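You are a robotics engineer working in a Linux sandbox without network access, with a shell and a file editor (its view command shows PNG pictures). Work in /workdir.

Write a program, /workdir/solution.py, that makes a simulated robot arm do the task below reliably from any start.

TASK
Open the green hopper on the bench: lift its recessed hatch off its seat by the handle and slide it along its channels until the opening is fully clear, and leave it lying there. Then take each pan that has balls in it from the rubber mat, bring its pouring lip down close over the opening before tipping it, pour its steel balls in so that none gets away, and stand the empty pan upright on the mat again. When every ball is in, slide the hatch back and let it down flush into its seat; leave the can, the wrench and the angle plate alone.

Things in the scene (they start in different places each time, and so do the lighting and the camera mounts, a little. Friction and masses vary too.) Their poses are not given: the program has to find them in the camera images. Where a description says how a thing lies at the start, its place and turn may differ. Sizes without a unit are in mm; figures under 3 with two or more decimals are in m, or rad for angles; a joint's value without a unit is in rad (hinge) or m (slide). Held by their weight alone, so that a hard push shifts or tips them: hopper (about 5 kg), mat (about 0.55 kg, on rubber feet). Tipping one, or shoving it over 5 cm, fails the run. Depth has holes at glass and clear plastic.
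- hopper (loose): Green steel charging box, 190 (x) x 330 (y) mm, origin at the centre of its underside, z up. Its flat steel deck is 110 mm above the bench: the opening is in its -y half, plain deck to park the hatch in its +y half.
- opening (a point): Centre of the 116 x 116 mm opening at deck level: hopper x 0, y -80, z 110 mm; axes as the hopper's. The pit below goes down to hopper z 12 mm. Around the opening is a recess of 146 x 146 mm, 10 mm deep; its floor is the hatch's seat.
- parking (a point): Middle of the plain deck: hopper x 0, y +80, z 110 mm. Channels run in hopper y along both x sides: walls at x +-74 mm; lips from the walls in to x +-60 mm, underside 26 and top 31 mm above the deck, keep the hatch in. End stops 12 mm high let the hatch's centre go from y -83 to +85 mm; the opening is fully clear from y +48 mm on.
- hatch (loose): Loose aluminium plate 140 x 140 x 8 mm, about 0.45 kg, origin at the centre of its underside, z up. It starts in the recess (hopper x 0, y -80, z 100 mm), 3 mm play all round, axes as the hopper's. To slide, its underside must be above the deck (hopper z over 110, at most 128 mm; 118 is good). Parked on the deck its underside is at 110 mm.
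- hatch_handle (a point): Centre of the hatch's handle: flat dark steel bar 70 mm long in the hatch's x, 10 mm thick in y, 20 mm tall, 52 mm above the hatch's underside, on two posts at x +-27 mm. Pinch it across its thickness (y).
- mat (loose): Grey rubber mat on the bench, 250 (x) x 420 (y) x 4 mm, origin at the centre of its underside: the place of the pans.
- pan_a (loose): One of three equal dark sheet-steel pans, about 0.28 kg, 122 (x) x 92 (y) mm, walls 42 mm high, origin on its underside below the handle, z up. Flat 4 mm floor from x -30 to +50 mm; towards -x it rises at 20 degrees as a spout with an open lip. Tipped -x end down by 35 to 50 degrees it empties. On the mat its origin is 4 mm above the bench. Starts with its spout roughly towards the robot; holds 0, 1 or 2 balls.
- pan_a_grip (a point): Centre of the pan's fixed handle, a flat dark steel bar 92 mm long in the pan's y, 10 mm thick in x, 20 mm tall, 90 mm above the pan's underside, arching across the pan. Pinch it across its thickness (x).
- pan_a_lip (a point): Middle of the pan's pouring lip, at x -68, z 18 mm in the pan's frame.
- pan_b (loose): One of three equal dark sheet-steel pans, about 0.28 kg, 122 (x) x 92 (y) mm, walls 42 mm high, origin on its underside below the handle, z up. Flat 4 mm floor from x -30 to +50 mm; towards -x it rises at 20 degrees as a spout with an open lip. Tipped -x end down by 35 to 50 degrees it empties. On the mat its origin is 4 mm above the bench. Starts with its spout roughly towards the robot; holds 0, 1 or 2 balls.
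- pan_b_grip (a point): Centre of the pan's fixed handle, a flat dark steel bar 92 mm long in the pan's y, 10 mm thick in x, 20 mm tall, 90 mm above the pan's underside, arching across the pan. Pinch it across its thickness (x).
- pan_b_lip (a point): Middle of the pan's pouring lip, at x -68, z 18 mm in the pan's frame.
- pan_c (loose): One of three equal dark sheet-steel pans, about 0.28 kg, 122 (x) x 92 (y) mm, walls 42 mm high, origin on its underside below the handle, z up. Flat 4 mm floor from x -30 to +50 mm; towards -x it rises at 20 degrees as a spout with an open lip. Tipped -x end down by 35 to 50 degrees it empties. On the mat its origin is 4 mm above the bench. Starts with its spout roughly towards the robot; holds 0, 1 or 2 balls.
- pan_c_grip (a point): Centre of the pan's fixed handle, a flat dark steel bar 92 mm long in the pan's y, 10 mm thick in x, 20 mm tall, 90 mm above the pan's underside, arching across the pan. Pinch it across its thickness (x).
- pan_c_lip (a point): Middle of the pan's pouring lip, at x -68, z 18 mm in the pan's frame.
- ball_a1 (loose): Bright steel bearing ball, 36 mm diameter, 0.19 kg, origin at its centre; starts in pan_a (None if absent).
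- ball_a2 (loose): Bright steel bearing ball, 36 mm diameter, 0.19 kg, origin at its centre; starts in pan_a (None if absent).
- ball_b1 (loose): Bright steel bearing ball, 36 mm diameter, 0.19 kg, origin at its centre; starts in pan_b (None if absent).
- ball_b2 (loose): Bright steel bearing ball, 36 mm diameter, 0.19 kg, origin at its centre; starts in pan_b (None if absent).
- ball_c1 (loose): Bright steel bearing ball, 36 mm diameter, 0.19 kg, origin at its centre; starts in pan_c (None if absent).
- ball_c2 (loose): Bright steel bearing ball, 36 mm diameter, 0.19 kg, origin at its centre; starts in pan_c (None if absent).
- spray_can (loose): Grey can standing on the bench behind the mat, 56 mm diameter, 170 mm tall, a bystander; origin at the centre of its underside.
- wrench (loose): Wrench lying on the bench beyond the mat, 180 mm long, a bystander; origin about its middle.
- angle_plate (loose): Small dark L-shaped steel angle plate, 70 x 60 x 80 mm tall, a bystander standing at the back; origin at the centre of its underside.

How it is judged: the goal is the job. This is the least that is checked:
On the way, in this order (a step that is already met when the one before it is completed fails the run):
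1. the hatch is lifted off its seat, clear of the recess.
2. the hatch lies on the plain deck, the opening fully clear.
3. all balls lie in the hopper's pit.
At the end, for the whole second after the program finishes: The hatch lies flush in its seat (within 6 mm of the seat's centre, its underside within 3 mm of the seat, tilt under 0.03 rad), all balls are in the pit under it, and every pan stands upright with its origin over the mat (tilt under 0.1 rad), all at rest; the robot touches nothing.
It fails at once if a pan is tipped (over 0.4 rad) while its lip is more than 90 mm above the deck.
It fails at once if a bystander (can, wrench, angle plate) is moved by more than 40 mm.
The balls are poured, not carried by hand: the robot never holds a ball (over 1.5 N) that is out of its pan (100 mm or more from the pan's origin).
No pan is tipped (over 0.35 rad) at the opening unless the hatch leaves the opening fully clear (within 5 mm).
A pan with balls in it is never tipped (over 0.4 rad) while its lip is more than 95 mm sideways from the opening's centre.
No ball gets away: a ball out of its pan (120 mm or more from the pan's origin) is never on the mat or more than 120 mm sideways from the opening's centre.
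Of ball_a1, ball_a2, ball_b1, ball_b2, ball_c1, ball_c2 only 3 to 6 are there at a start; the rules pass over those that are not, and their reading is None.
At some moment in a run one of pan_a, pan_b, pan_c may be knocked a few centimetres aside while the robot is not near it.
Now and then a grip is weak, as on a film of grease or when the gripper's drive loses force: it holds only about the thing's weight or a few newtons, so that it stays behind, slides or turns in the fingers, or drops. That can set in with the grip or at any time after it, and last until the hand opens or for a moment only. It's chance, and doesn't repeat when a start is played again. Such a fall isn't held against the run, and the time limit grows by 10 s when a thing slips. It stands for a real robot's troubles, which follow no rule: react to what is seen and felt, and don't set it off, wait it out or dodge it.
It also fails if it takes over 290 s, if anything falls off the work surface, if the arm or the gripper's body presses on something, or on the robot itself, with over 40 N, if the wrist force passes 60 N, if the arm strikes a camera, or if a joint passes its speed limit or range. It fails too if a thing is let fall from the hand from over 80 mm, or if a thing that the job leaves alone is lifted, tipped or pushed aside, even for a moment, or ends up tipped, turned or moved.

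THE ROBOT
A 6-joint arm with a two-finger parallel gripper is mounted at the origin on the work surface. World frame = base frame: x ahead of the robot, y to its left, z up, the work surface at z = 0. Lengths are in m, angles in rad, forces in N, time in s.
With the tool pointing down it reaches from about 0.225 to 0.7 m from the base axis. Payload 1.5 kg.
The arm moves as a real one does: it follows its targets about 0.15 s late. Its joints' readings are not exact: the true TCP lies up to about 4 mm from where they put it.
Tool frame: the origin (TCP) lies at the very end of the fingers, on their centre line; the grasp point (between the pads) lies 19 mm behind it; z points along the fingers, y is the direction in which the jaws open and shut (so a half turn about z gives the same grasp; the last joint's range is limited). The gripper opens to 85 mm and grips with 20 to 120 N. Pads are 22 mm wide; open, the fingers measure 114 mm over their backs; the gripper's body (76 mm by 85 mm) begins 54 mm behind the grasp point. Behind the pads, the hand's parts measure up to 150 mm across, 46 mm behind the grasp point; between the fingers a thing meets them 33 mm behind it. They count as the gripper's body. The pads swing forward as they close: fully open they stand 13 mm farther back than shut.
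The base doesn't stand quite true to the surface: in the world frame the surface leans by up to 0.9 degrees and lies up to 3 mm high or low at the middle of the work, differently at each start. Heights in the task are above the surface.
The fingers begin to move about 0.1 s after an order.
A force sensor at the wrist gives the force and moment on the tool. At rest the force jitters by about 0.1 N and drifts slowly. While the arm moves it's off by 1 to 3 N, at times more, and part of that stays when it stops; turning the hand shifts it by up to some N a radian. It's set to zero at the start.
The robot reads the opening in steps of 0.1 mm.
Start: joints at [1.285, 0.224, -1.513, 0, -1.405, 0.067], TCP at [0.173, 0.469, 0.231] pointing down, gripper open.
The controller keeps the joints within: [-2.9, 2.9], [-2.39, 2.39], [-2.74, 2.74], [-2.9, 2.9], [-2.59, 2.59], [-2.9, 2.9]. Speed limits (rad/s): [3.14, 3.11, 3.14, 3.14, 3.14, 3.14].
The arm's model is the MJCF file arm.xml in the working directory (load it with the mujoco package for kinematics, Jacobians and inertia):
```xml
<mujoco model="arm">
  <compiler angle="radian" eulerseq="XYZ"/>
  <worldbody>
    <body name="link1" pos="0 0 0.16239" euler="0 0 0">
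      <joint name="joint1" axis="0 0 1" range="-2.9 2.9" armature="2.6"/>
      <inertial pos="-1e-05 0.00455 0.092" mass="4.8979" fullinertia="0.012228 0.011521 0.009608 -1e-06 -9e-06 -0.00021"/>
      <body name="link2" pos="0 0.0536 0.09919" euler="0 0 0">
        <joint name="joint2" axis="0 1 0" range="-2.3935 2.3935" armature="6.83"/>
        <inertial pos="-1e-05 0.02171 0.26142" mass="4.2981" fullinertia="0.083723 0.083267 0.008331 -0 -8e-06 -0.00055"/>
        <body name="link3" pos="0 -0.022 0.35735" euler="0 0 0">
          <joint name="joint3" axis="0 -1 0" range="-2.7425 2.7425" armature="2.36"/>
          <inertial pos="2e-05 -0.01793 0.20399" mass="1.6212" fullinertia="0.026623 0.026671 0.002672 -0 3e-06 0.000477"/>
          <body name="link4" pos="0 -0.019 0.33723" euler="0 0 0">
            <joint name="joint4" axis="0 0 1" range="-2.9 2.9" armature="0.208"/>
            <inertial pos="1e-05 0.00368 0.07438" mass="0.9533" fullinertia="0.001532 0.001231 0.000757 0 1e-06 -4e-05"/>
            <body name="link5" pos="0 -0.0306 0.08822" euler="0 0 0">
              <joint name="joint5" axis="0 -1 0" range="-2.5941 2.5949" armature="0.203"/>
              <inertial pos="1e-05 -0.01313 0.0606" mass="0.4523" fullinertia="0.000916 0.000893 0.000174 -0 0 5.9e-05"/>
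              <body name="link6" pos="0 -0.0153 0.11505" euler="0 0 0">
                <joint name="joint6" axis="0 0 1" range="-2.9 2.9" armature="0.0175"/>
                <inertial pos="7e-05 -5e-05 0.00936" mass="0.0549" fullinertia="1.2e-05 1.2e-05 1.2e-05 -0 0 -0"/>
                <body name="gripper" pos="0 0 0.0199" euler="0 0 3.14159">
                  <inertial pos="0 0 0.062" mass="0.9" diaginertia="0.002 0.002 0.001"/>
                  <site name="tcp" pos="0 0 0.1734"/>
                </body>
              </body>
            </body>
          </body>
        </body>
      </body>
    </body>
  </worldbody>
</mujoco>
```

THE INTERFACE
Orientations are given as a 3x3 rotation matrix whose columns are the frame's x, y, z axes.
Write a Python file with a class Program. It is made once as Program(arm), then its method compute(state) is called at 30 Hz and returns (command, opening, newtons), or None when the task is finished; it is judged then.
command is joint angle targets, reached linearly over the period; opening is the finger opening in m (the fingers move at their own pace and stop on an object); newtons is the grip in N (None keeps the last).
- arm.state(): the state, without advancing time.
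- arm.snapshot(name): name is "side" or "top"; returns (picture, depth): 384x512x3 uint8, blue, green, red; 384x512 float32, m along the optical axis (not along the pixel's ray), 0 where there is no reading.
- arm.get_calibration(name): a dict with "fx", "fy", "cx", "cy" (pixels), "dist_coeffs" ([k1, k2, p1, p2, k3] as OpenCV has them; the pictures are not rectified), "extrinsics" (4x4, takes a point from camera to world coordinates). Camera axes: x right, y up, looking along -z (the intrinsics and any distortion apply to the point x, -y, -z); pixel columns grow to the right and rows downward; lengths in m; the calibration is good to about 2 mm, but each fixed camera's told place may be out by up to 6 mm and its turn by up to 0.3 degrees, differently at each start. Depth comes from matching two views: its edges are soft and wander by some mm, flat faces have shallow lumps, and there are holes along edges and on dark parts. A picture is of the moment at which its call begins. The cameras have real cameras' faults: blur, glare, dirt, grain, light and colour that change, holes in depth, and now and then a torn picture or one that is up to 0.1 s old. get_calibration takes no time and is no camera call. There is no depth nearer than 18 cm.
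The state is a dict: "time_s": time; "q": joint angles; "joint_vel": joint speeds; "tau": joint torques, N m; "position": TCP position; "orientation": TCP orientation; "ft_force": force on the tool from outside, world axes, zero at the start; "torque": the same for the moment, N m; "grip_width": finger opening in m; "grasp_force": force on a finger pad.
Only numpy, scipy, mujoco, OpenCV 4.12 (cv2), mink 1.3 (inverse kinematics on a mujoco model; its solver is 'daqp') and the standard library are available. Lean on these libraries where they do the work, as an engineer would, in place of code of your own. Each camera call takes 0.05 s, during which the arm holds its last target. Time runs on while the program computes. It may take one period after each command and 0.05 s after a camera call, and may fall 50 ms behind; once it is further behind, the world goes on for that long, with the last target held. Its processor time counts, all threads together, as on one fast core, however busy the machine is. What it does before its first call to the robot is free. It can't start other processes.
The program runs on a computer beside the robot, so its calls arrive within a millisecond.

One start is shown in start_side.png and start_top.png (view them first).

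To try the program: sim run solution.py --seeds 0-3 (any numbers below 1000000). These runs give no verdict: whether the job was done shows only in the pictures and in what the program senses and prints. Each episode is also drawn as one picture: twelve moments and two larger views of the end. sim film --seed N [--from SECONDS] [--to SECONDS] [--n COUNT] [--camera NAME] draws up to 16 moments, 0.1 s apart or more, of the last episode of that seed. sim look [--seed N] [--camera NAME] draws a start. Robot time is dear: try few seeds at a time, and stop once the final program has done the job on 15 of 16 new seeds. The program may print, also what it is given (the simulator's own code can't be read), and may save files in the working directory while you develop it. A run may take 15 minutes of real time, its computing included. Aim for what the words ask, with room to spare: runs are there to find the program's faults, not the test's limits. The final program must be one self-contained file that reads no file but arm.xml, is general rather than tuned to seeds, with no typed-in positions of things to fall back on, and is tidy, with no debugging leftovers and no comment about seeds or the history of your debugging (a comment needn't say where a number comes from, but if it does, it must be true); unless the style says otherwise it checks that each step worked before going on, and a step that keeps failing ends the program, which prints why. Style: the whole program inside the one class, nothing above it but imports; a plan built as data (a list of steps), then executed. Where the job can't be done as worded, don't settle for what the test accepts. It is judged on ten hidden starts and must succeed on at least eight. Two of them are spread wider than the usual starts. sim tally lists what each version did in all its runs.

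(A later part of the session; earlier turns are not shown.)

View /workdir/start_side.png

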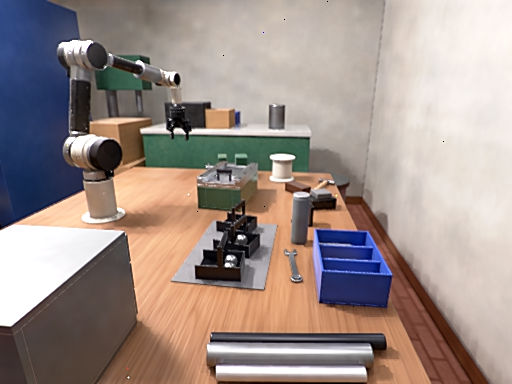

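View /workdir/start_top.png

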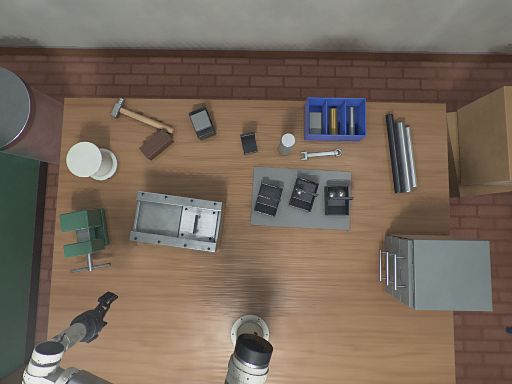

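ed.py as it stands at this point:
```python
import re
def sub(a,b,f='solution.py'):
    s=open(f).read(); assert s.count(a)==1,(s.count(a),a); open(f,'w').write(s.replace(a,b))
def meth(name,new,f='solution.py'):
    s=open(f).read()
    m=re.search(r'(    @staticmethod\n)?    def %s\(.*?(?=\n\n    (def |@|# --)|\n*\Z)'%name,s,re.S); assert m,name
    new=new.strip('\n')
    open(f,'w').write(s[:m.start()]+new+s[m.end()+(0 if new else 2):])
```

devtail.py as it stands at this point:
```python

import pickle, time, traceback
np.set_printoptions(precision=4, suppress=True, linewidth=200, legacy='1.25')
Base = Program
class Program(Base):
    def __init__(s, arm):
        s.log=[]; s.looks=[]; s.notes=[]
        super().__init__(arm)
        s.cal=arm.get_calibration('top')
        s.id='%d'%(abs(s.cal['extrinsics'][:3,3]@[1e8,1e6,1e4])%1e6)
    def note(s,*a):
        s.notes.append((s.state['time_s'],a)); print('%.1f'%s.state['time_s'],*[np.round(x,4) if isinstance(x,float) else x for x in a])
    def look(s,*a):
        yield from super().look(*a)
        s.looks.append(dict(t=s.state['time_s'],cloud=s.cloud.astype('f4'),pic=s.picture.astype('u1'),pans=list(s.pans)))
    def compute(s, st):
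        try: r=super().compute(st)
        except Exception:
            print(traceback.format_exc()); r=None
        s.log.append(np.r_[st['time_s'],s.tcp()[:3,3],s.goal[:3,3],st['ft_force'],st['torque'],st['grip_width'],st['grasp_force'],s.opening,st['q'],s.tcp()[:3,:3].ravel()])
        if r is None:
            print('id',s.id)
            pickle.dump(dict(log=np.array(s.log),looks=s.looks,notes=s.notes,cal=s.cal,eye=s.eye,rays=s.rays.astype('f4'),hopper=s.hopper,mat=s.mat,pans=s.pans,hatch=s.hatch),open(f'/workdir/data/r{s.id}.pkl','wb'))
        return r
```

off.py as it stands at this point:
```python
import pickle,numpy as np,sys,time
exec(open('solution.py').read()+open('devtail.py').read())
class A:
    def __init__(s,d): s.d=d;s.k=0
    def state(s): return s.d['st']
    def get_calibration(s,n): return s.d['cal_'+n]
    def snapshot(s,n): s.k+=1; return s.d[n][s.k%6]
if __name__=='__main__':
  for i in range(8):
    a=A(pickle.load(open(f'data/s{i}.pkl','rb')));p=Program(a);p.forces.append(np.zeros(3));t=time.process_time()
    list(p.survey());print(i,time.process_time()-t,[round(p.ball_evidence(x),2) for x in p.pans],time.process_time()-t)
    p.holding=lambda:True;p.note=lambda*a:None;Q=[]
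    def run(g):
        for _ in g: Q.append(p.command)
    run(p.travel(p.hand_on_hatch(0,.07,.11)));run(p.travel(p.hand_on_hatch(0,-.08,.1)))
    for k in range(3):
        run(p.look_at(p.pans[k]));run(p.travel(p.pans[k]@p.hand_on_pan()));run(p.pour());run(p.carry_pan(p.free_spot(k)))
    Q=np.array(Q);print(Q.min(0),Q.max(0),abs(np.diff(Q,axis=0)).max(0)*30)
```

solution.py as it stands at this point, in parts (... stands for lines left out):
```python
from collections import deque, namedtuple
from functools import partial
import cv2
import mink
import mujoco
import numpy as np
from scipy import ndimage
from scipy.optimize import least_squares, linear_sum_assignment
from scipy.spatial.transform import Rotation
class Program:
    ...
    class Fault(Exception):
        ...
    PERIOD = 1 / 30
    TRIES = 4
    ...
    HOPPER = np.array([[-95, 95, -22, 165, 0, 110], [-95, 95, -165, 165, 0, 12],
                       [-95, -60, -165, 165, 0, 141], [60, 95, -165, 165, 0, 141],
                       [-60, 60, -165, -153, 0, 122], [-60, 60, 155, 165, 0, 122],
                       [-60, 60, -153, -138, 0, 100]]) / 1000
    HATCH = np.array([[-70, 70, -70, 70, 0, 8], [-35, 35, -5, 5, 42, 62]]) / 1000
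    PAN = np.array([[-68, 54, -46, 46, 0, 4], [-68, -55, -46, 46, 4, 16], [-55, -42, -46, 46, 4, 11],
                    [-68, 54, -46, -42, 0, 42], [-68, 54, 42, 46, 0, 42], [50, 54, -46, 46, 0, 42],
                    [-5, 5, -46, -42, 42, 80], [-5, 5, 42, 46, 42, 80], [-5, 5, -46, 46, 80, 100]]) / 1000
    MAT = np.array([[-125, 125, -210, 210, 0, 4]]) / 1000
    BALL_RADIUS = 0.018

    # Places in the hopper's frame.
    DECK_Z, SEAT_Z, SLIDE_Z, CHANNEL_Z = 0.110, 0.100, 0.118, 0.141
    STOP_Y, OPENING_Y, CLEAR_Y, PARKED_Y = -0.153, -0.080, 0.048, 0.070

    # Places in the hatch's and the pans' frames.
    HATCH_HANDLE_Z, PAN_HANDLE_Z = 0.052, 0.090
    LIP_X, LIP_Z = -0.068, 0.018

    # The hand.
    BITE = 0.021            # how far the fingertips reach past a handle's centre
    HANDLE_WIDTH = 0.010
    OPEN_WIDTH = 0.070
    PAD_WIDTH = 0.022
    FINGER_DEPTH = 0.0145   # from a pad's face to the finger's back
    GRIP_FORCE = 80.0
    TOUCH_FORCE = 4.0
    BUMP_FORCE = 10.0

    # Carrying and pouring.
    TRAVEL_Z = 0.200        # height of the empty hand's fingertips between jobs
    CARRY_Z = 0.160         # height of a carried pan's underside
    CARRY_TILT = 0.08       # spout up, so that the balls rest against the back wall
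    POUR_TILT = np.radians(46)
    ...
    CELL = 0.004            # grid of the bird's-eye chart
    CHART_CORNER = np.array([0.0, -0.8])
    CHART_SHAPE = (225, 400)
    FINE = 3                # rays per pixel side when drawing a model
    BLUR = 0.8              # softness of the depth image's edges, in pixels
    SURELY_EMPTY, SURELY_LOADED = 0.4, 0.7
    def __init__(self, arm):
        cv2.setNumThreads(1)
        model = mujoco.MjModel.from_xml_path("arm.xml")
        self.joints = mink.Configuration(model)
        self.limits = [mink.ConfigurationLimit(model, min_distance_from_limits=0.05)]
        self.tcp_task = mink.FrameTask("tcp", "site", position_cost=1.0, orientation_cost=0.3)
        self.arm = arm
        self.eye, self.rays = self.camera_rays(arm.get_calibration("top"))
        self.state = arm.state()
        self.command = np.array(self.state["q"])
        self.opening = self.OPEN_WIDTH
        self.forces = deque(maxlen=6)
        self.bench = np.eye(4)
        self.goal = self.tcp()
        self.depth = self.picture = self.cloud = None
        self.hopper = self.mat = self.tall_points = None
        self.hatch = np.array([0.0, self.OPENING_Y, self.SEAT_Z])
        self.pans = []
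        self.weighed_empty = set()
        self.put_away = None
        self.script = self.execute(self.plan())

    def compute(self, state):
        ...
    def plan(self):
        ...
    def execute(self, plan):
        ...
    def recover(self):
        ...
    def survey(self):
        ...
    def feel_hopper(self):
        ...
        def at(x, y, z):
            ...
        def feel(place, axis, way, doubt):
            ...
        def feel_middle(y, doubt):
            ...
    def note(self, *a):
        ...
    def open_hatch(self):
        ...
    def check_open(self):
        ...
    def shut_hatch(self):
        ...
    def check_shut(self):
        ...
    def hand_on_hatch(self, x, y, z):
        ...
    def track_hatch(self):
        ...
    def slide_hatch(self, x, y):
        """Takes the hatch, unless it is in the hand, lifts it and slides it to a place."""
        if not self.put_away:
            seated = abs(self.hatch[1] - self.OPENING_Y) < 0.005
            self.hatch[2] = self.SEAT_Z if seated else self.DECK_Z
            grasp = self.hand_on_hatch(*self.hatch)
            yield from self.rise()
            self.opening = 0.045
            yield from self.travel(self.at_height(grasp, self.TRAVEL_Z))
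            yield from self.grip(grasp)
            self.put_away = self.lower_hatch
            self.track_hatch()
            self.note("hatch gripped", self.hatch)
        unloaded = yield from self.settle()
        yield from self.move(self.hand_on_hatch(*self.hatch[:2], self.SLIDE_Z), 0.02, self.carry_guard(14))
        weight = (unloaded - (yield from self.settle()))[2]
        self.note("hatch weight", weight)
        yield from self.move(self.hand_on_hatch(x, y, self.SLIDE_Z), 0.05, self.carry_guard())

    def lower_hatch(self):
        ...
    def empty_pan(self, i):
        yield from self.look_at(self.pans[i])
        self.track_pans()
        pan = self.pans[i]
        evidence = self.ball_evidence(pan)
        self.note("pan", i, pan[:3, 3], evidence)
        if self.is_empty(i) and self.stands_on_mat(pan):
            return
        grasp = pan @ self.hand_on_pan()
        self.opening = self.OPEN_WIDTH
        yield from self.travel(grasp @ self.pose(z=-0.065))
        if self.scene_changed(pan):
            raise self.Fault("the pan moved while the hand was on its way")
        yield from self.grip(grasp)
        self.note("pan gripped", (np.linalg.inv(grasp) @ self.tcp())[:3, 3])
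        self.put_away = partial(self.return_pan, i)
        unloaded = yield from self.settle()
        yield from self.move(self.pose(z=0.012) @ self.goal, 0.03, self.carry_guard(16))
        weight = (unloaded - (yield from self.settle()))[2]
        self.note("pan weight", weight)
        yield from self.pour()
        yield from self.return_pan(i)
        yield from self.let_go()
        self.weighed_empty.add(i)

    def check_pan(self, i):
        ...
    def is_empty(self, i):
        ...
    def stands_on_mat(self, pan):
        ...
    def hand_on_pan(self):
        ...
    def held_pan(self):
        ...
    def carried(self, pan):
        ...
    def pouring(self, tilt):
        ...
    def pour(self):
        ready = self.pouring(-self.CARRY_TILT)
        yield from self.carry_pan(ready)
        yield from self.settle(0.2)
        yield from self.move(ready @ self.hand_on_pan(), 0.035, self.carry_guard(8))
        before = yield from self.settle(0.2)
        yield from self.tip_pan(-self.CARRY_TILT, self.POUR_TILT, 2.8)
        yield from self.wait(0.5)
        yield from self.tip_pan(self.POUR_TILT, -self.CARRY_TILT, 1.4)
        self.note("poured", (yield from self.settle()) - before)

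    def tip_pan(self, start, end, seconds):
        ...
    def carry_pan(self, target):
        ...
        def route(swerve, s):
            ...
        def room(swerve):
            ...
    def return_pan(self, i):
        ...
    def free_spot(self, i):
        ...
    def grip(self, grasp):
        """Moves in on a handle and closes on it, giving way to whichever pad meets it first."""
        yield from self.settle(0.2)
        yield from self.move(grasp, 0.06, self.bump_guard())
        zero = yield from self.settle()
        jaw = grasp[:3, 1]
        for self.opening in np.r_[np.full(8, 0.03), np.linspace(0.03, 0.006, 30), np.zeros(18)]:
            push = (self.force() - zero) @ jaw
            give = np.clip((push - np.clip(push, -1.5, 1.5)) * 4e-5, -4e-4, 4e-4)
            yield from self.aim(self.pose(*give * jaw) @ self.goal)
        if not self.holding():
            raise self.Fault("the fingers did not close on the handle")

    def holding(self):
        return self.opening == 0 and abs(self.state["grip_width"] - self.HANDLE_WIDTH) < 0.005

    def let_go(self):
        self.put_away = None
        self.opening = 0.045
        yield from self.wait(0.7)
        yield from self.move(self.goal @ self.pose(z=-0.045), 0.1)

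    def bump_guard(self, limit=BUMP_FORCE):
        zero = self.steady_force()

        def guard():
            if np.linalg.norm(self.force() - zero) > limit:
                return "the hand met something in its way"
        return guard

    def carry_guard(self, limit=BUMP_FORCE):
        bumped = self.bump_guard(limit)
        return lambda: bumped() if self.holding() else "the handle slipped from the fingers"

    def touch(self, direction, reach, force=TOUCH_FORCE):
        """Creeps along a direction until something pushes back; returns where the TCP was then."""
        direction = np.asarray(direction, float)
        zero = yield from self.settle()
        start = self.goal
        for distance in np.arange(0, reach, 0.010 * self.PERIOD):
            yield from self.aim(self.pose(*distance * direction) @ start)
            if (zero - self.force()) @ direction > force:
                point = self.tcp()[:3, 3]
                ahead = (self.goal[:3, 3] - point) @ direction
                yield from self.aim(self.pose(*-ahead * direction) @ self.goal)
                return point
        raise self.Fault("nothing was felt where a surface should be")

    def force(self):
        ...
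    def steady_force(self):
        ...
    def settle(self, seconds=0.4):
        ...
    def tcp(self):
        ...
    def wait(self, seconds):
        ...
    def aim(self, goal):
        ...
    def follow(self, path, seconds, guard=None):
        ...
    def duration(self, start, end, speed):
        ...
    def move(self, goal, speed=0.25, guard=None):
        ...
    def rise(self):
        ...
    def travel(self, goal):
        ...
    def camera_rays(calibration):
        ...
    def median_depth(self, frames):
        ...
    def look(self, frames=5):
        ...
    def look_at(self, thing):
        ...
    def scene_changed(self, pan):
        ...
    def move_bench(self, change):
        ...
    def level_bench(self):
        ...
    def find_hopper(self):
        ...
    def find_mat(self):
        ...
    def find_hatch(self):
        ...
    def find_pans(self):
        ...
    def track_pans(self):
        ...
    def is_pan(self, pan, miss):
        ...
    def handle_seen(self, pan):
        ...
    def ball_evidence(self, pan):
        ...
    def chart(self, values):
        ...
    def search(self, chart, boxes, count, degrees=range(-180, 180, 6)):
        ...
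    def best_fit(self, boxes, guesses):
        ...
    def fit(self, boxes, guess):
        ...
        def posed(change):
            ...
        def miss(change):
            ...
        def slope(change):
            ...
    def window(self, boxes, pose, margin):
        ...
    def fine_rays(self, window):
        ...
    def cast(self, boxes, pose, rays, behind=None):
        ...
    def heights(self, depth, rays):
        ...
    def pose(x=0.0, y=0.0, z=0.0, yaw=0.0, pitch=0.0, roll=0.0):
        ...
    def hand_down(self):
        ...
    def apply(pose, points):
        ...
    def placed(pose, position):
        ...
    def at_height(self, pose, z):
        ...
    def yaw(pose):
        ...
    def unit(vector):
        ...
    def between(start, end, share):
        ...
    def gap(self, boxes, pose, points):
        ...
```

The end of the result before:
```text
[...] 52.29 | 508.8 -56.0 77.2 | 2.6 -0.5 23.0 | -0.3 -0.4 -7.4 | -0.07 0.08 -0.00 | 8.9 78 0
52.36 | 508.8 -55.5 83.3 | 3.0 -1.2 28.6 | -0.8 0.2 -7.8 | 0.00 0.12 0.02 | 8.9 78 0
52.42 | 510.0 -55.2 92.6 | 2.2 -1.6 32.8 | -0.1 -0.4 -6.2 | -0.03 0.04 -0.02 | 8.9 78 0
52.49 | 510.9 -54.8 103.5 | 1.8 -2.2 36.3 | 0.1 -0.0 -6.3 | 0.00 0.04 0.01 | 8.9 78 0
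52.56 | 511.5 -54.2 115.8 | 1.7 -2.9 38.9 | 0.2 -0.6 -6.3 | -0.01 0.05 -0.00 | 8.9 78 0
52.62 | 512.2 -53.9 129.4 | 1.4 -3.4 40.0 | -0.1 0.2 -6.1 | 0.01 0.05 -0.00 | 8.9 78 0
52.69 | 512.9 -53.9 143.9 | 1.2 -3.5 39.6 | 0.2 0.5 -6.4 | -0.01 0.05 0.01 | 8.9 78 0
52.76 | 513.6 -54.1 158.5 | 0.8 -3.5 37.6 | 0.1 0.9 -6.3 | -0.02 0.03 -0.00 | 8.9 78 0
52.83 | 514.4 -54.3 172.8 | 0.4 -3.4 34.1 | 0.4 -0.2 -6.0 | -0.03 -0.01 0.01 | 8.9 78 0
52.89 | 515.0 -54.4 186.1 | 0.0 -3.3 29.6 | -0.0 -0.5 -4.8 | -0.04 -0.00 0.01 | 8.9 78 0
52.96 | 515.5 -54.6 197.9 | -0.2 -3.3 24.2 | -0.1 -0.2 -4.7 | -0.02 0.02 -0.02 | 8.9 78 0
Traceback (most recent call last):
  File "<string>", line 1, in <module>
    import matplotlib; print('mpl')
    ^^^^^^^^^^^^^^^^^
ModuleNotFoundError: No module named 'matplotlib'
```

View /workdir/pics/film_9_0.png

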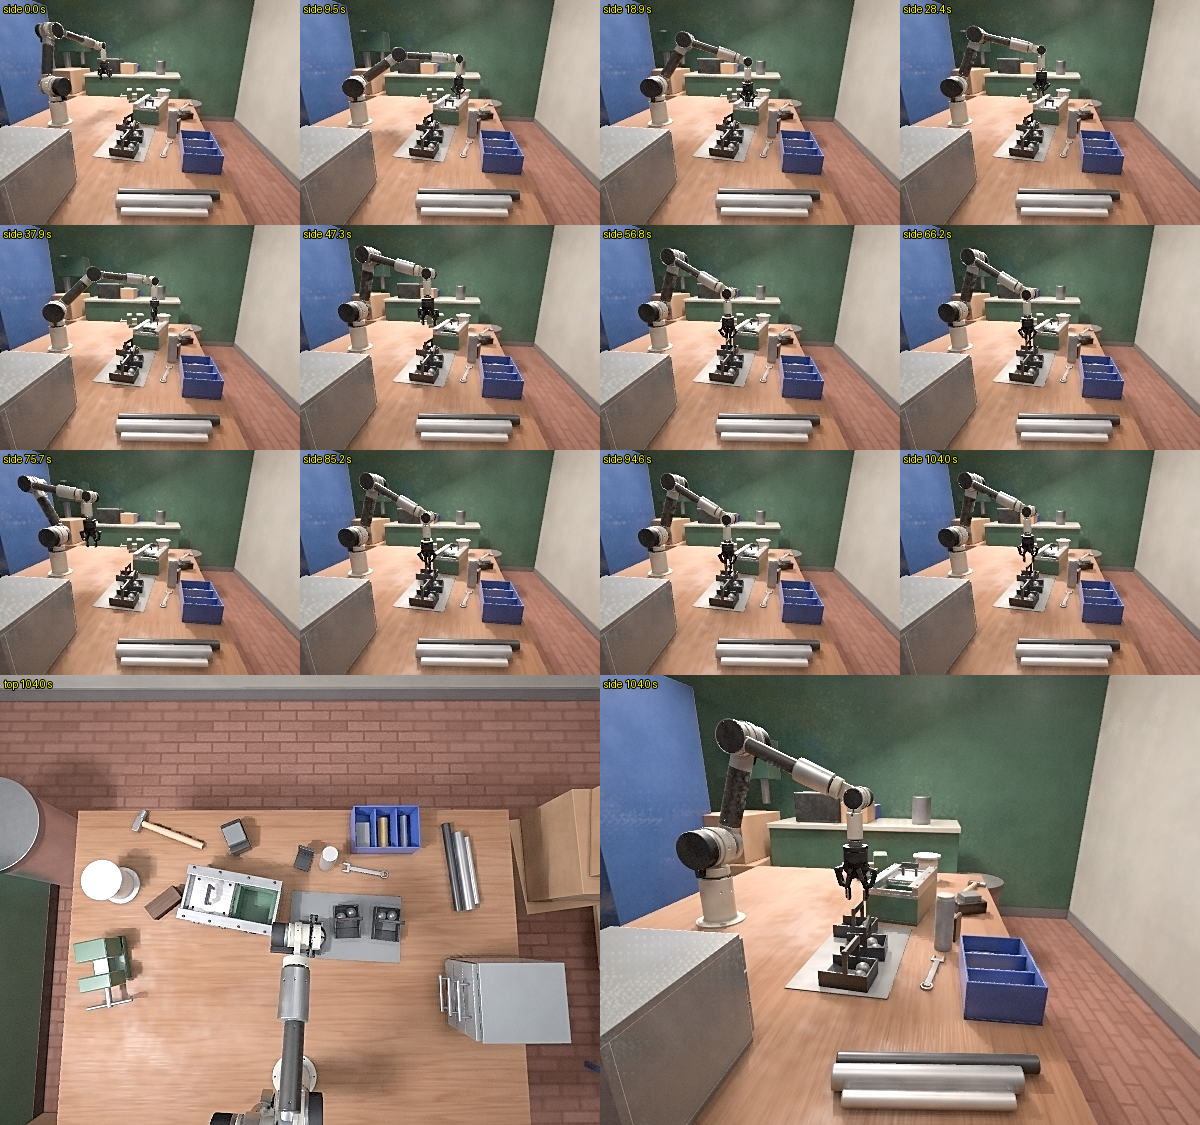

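```bash
cd /workdir; cat > e2.py <<'E'
from ed import *
sub('''        unloaded = yield from self.settle()
        yield from self.move(self.hand_on_hatch(*self.hatch[:2], self.SLIDE_Z), 0.02, self.carry_guard(14))
        weight = (unloaded - (yield from self.settle()))[2]
        self.note("hatch weight", weight)
''','''        if (yield from self.lift(self.hand_on_hatch(*self.hatch[:2], self.SLIDE_Z))) < 0.6 * self.HATCH_WEIGHT:
            raise self.Fault("the hatch did not come up with the hand")
''')
sub('''        unloaded = yield from self.settle()
        yield from self.move(self.pose(z=0.012) @ self.goal, 0.03, self.carry_guard(16))
        weight = (unloaded - (yield from self.settle()))[2]
        self.note("pan weight", weight)
''','''        weight = yield from self.lift(self.pose(z=0.014) @ self.goal)
        if weight < 0.6 * self.PAN_WEIGHT:
            raise self.Fault("the pan did not come up with the hand")
''')
sub('''        zero = yield from self.settle()
        jaw =''','''        self.unloaded = yield from self.settle()
        jaw =''')
sub("push = (self.force() - zero) @ jaw","push = (self.force() - self.unloaded) @ jaw")
sub('''    def holding(self):''','''    def lift(self, goal):
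        """Gently lifts what has been gripped and returns its weight."""
        yield from self.move(goal, 0.012, self.carry_guard(20, self.unloaded))
        yield from self.settle()
        self.note("weight", self.weight())
        return self.weight()

    def weight(self):
        return (self.unloaded - self.steady_force())[2]

    def holding(self):''')
sub('''limit=BUMP_FORCE):
        zero = self.steady_force()
''','''limit=BUMP_FORCE, zero=None):
        zero = self.steady_force() if zero is None else zero
''')
sub('''limit=BUMP_FORCE):
        bumped = self.bump_guard(limit)''','''limit=BUMP_FORCE, zero=None):
        bumped = self.bump_guard(limit, zero)''')
sub("    BALL_RADIUS = 0.018\n","    BALL_RADIUS = 0.018\n    HATCH_WEIGHT, PAN_WEIGHT, BALL_WEIGHT = 4.4, 2.75, 1.86\n")
sub("        self.bench = np.eye(4)\n","        self.unloaded = np.zeros(3)\n        self.bench = np.eye(4)\n")
sub('self.note("poured", (yield from self.settle()) - before)','self.note("poured", (yield from self.settle()) - before, self.weight())')
sub("FINGER_DEPTH = 0.0145 ","FINGER_DEPTH = 0.0135 ")
sub("""            print('id',s.id)
""","""            print('id',s.id)
            L=np.array(s.log); shut=ndimage.binary_erosion((L[:,15]==0),np.ones(9),origin=4)&(L[:,13]>.003)&(L[:,13]<.02)
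            lab,n=ndimage.label(shut&(L[:,14]<65))
            for sl in ndimage.find_objects(lab):
                r=L[sl[0]]
                if r[:,14].max()>3: print('WEAK %.1f-%.1f gf %.0f'%(r[0,0],r[-1,0],np.median(r[:,14])))
""",'devtail.py')
E
python e2.py; cat solution.py devtail.py > dev.py && sim run dev.py --seeds 0-3
```

```text
seed 0: stopped at 202.56 s: the program stopped with an error, or used up its computing time (202.56 s, 4.88 s of it while the program computed)
  peaks (forces smoothed over 0.04 s; joint_speed as a share of its limit): {'wrist_N': 14.42, 'joint_speed': 0.68}
  printed:
    Traceback (most recent call last):
    TypeError: only length-1 arrays can be converted to Python scalars
    0.3 hopper [0.6358 0.2184 0.    ] -0.1968 0.0057
    0.3 pans [(0.0065, 1.0), (0.0063, 1.0), (0.0063, 1.0), (0.0124, 0.0), (0.0123, 0.0), (0.0148, 0.0)]
    0.3 mat [ 0.544 -0.188  0.   ] -0.0524 [-0.08067074166036692, -0.10031358995677153, -0.05946967712215437]
    15.8 walls -0.0051 -0.0054
    27.6 walls -0.0056 -0.0058
    27.6 offset [-0.0054 -0.007   0.0014] -0.0025
    33.7 hatch gripped [ 0.     -0.0798  0.0999]
    35.6 weight 4.7406
    40.1 hatch lowered [0.0003 0.07   0.1097]
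    43.9 hatch seen [0.0006 0.0684 0.1568] 77
    45.6 track [(0.0064, 1.0, 0.0002), (0.0065, 1.0, 0.0), (0.0063, 1.0, 0.0004)]
    45.6 pan 0 [ 0.5123 -0.0566  0.004 ] 1.503
    47.5 changed 0 502
    51.2 pan gripped [ 0.0001 -0.0004  0.0005]
    52.7 weight 6.6552
    52.7 swerve 0.0 0.04
    61.7 poured [-0.4429  0.3101  3.3933] 2.7296
    61.7 swerve 0.0 0.04
    67.5 set down 0.0021
    70.7 track [(0.0125, 0.0, 0.0178), (0.0061, 1.0, 0.0), (0.0063, 1.0, 0.0)]
    70.7 pans [(0.0038, 1.0), (0.006, 1.0), (0.0062, 1.0), (0.012, 0.0), (0.0105, 0.38), (0.0147, 0.0)]
    70.7 after [0.3457352449641685, 1.1223057367755869, 1.420654785893551]
    empty pan 1, try 1: the pan does not stand on the mat
    74.3 track [(0.0038, 1.0, 0.0), (0.0062, 1.0, 0.0008), (0.0061, 1.0, 0.0005)]
    74.3 pan 0 [ 0.4429 -0.0474  0.004 ] 0.4
    76.1 changed 1 660
    79.8 pan gripped [-0.      0.      0.0002]
    81.3 weight 2.3744
    81.3 swerve 0.0 0.04
    90.6 poured [-0.1129  0.08   -0.1843] 2.5749
    90.6 swerve 0.0 0.04
    96.6 set down -0.0002
    99.9 track [(0.0045, 1.0, 0.0019), (0.0062, 1.0, 0.0014), (0.0064, 1.0, 0.0001)]
    99.9 after [1.0190770253606591, 1.1307336254994886, 1.391041496207656]
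    empty pan 1, try 2: a ball is still in the pan
    102.3 track [(0.0047, 1.0, 0.0003), (0.0061, 1.0, 0.0006), (0.0065, 1.0, 0.0005)]
    102.3 pan 0 [ 0.5082 -0.0516  0.004 ] 1.0856
    104.2 changed 1 515
    107.9 pan gripped [ 0.0002 -0.0001  0.0002]
    109.4 weight 2.689
    109.4 swerve 0.0 0.04
    118.7 poured [ 0.1507  0.0142 -0.1282] 2.5375
    118.7 swerve 0.0 0.04
    124.7 set down -0.0002
    128.0 track [(0.0046, 0.88, 0.0014), (0.0062, 1.0, 0.0002), (0.0066, 1.0, 0.0012)]
    128.0 after [0.4939864682133743, 1.1655833795979507, 1.5105296431930382]
    129.4 track [(0.0046, 1.0, 0.0005), (0.0061, 1.0, 0.0003), (0.0063, 1.0, 0.0006)]
    129.4 pan 1 [ 0.5684 -0.1923  0.004 ] 1.2361
    131.4 changed 0 211
    135.0 pan gripped [-0.0001 -0.0002  0.0003]
    136.6 weight 7.2721
    136.6 swerve 0.0 0.04
    146.0 poured [0.3249 0.2236 4.3615] 3.3574
    146.0 swerve 0.0 0.04
    152.1 set down 0.0
    155.3 track [(0.0049, 1.0, 0.0001), (0.0044, 1.0, 0.0011), (0.0063, 1.0, 0.0)]
    155.3 after [1.0844358339734943, 0.2152797541862736, 1.3854554960219412]
    156.8 track [(0.0047, 1.0, 0.0002), (0.0045, 1.0, 0.0006), (0.0062, 1.0, 0.0001)]
    156.8 pan 2 [ 0.5597 -0.3394  0.004 ] 1.3481
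    158.7 changed 0 872
    162.3 pan gripped [ 0.0001 -0.0002  0.0005]
    163.9 weight 7.0265
    163.9 swerve 0.0 0.04
    173.3 poured [-0.2759  0.172   4.0187] 3.5047
    173.3 swerve 0.0 0.04
    179.4 set down -0.0002
    182.7 track [(0.0045, 1.0, 0.0004), (0.0043, 1.0, 0.0004), (0.0041, 1.0, 0.0016)]
    182.7 after [0.886166951635308, 0.2764950213985525, 0.4178091267212575]
    188.9 hatch gripped [0.0003 0.0701 0.1103]
    190.0 weight 4.9053
    195.4 hatch lowered [ 0.0002 -0.0799  0.1005]
    202.3 hatch seen [-0.0007 -0.0811  0.1497] 45
    202.3 proud 0.0002
    Done: the balls are in, the hatch is shut and the pans stand on the mat.
    id 770855
    WEAK 50.8-51.8 gf 12
seed 1: stopped at 144.94 s: the program stopped with an error, or used up its computing time (144.94 s, 3.19 s of it while the program computed)
  peaks (forces smoothed over 0.04 s; joint_speed as a share of its limit): {'wrist_N': 11.24, 'joint_speed': 0.62}
  printed:
    Traceback (most recent call last):
    TypeError: only length-1 arrays can be converted to Python scalars
    0.3 hopper [0.6202 0.1927 0.    ] 0.182 0.0049
    0.3 pans [(0.0066, 1.0), (0.0073, 1.0), (0.0063, 1.0), (0.0194, 0.5), (0.0131, 0.0), (0.0146, 0.0)]
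    0.3 mat [ 0.492 -0.268  0.   ] 0.0 [-0.07651910479245663, -0.09383731900779774, -0.0710904805683574]
    15.8 walls 0.0025 0.002
    28.3 walls 0.001 0.0007
    28.3 offset [ 0.0018 -0.0144  0.0008] -0.0079
    34.4 hatch gripped [ 0.0001 -0.0799  0.1002]
    36.3 weight 5.8245
    40.8 hatch lowered [0.0003 0.0703 0.1095]
    44.2 hatch seen [0.0002 0.0717 0.1566] 75
    45.9 track [(0.0068, 1.0, 0.0078), (0.0067, 1.0, 0.0), (0.0062, 1.0, 0.0001)]
    45.9 pan 0 [ 0.5039 -0.1282  0.004 ] 1.2411
    47.9 changed 0 201
    51.5 pan gripped [-0.0004 -0.0003  0.0003]
    53.0 weight 6.0027
    53.0 swerve 0.0 0.04
    61.8 poured [-0.2278  0.17    4.2942] 2.1511
    61.8 swerve 0.0 0.04
    67.2 set down -0.0002
    70.5 track [(0.0048, 1.0, 0.0036), (0.007, 1.0, 0.0007), (0.0063, 1.0, 0.0001)]
    70.5 after [0.4756654949656333, 1.2443972197245434, 1.2748723984733072]
    71.9 track [(0.0047, 1.0, 0.0), (0.007, 1.0, 0.0014), (0.0063, 1.0, 0.0)]
    71.9 pan 1 [ 0.4613 -0.2719  0.004 ] 1.3456
    73.8 changed 3 656
    77.5 pan gripped [-0.0003 -0.0002  0.0001]
    79.1 weight 7.6982
    79.1 swerve 0.05 0.04
    88.3 poured [-0.3017 -0.0044  3.9651] 3.8883
    88.3 swerve 0.05 0.04
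    94.1 set down 0.0001
    97.4 track [(0.0049, 1.0, 0.0006), (0.0051, 1.0, 0.005), (0.0061, 1.0, 0.0)]
    97.4 after [0.43953555037519604, 0.6797214162992803, 1.1975350969673466]
    98.9 track [(0.0045, 1.0, 0.0006), (0.0052, 0.88, 0.0), (0.0063, 1.0, 0.0003)]
    98.9 pan 2 [ 0.4771 -0.4066  0.004 ] 1.2463
    100.8 changed 6 1212
    104.4 pan gripped [-0.0001 -0.0002  0.0002]
    106.0 weight 6.8929
    106.0 swerve 0.05 0.04
    115.8 poured [-0.241   0.0089  3.8906] 3.1277
    115.8 swerve 0.05 0.04
    122.2 set down 0.0001
    125.5 track [(0.0049, 1.0, 0.0002), (0.0047, 1.0, 0.0005), (0.004, 1.0, 0.0046)]
    125.5 after [0.5794901815467046, 0.45063584171099935, 0.23188413809717565]
    131.8 hatch gripped [0.0003 0.0707 0.1102]
    132.9 weight 5.9517
    138.3 hatch lowered [ 0.0003 -0.0802  0.1009]
    144.7 hatch seen [ 0.0078 -0.0813  0.1465] 35
    144.7 proud 0.0006
    Done: the balls are in, the hatch is shut and the pans stand on the mat.
    id 586199
seed 2: stopped at 146.72 s: the program stopped with an error, or used up its computing time (146.72 s, 3.17 s of it while the program computed)
  peaks (forces smoothed over 0.04 s; joint_speed as a share of its limit): {'wrist_N': 11.46, 'joint_speed': 0.66}
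  printed:
    Traceback (most recent call last):
    TypeError: only length-1 arrays can be converted to Python scalars
    0.3 hopper [0.6631 0.1549 0.    ] -0.1564 0.0052
    0.3 pans [(0.0064, 1.0), (0.0058, 1.0), (0.0053, 1.0), (0.0124, 0.12), (0.013, 0.0), (0.012, 0.0)]
    0.3 mat [ 0.532 -0.328  0.   ] -0.0524 [-0.07397648885022307, -0.0897477374128639, -0.07059803862564754]
    16.3 walls -0.0048 -0.0051
    28.1 walls -0.0071 -0.0074
    28.1 offset [-0.0056 -0.0068 -0.0028] -0.0132
    34.2 hatch gripped [-0.     -0.08    0.0999]
    36.1 weight 5.2576
    40.6 hatch lowered [0.0003 0.07   0.1098]
    44.4 hatch seen [-0.0007  0.0696  0.1564] 72
    46.1 track [(0.0061, 1.0, 0.0003), (0.006, 1.0, 0.0003), (0.0056, 1.0, 0.0006)]
    46.1 pan 0 [ 0.523  -0.1911  0.004 ] 1.207
    48.0 changed 0 212
    51.7 pan gripped [ 0.0002 -0.0003  0.0004]
    53.3 weight 6.6075
    53.3 swerve 0.0 0.04
    62.3 poured [0.0994 0.1815 3.8019] 2.8785
    62.3 swerve 0.0 0.04
    68.0 set down -0.0001
    71.3 track [(0.0043, 1.0, 0.0042), (0.0061, 1.0, 0.0004), (0.0059, 1.0, 0.0072)]
    71.3 after [0.21548067220264544, 0.9695422891279697, 1.2918798829783118]
    72.8 track [(0.0043, 1.0, 0.0), (0.006, 1.0, 0.0006), (0.0059, 1.0, 0.0006)]
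    72.8 pan 1 [ 0.567  -0.3299  0.004 ] 0.9602
    74.7 changed 3 904
    78.3 pan gripped [ 0.0001 -0.      0.0002]
    79.9 weight 7.1067
    79.9 swerve 0.0 0.04
    89.3 poured [-0.3535  0.1487  3.97  ] 3.0282
    89.3 swerve 0.0 0.04
    95.3 set down 0.0002
    98.6 track [(0.0043, 1.0, 0.0004), (0.0054, 1.0, 0.0038), (0.0058, 1.0, 0.0007)]
    98.6 after [0.17315256692693098, 0.3159644427969317, 1.368895583014661]
    100.0 track [(0.0047, 1.0, 0.0008), (0.0054, 0.88, 0.0001), (0.0056, 1.0, 0.0004)]
    100.0 pan 2 [ 0.514  -0.4612  0.004 ] 1.3076
    102.0 changed 4 1387
    105.6 pan gripped [-0.0004 -0.0005  0.0001]
    107.2 weight 7.0521
    107.2 swerve 0.0 0.04
    117.0 poured [-0.1569 -0.1695  4.159 ] 3.624
    117.0 swerve 0.0 0.04
    123.3 set down 0.0004
    126.7 track [(0.0044, 1.0, 0.0004), (0.005, 0.75, 0.0002), (0.0042, 1.0, 0.0036)]
    126.7 after [0.22390894170271283, 0.21856578019734968, 0.31034555134889813]
    133.1 hatch gripped [0.0003 0.0701 0.1102]
    134.2 weight 5.7289
    139.6 hatch lowered [ 0.0003 -0.0801  0.1003]
    146.5 hatch seen [ 0.0034 -0.0833  0.1483] 34
    146.5 proud 0.0001
    Done: the balls are in, the hatch is shut and the pans stand on the mat.
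    id 819938
seed 3: stopped at 145.13 s: the program stopped with an error, or used up its computing time (145.13 s, 4.18 s of it while the program computed)
  peaks (forces smoothed over 0.04 s; joint_speed as a share of its limit): {'wrist_N': 11.6, 'joint_speed': 0.7}
  printed:
    Traceback (most recent call last):
    TypeError: only length-1 arrays can be converted to Python scalars
    0.3 hopper [0.4671 0.3004 0.    ] 0.0376 0.0049
    0.3 pans [(0.0056, 1.0), (0.0069, 1.0), (0.0061, 1.0), (0.0104, 0.62), (0.012, 0.0), (0.0213, 1.0)]
    0.3 mat [ 0.548 -0.188  0.   ] 0.0 [-0.06288318680674773, -0.10479685200387945, -0.06872063890591609]
    15.4 walls -0.0002 -0.0004
    26.9 walls -0.0019 -0.0025
    26.9 offset [-0.0009 -0.0031 -0.005 ] -0.0111
    33.0 hatch gripped [-0.0002 -0.0795  0.0998]
    34.9 weight 6.0357
    39.4 hatch lowered [0.0004 0.0702 0.1103]
    42.9 hatch seen [0.0014 0.0664 0.1595] 80
    44.5 track [(0.0058, 1.0, 0.0), (0.0066, 1.0, 0.0129), (0.0061, 1.0, 0.0004)]
    44.5 pans [(0.0059, 1.0), (0.0068, 1.0), (0.006, 1.0), (0.0109, 0.62), (0.0129, 0.0), (0.0142, 0.0)]
    44.5 pan 0 [ 0.5035 -0.041   0.004 ] 1.0964
    47.6 changed 2 508
    51.3 pan gripped [-0.0002 -0.0003  0.0004]
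    52.8 weight 7.1793
    52.8 swerve 0.0 0.04
    61.8 poured [0.0907 0.0003 3.8578] 3.4471
    61.8 swerve 0.0 0.04
    67.6 set down -0.0002
    70.8 track [(0.0044, 1.0, 0.0023), (0.0072, 1.0, 0.0002), (0.0059, 1.0, 0.001)]
    70.8 after [0.28562936958228047, 1.0699019260771703, 1.3493316656585836]
    72.2 track [(0.0043, 1.0, 0.0004), (0.0069, 1.0, 0.0004), (0.006, 1.0, 0.0001)]
    72.2 pan 1 [ 0.5227 -0.1738  0.004 ] 1.1038
    74.2 changed 0 182
    77.8 pan gripped [ 0.0001 -0.0002  0.0004]
    79.3 weight 6.8743
    79.3 swerve 0.0 0.04
    88.3 poured [0.0201 0.3124 3.8873] 3.44
    88.3 swerve 0.0 0.04
    94.0 set down -0.0002
    97.2 track [(0.004, 1.0, 0.0006), (0.0042, 1.0, 0.0046), (0.0061, 1.0, 0.0002)]
    97.2 after [0.4058541067809041, 0.30327390747102345, 1.3588679736253801]
    98.8 track [(0.0043, 1.0, 0.0), (0.0046, 1.0, 0.0008), (0.0065, 1.0, 0.0002)]
    98.8 pan 2 [ 0.5377 -0.3287  0.004 ] 1.4505
    100.7 changed 6 772
    104.3 pan gripped [0.0001 0.     0.0003]
    105.9 weight 6.8611
    105.9 swerve 0.0 0.04
    115.7 poured [0.2213 0.0767 3.7372] 3.0753
    115.7 swerve 0.0 0.04
    122.1 set down -0.0001
    125.4 track [(0.004, 1.0, 0.0005), (0.0043, 1.0, 0.0004), (0.005, 1.0, 0.0024)]
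    125.4 after [0.39043664782896215, 0.2854267433266466, 0.41448721169480346]
    131.7 hatch gripped [0.0003 0.0704 0.11  ]
    132.7 weight 5.2864
    138.2 hatch lowered [ 0.     -0.0799  0.0995]
    144.9 hatch seen [-0.0046 -0.0809  0.151 ] 44
    144.9 proud -0.0005
    Done: the balls are in, the hatch is shut and the pans stand on the mat.
    id 556033
seed 0 drawn, picture: /workdir/pics/film_13_0.png
seed 1 drawn, picture: /workdir/pics/film_13_1.png
seed 2 drawn, picture: /workdir/pics/film_13_2.png
seed 3 drawn, picture: /workdir/pics/film_13_3.png
4 run
```

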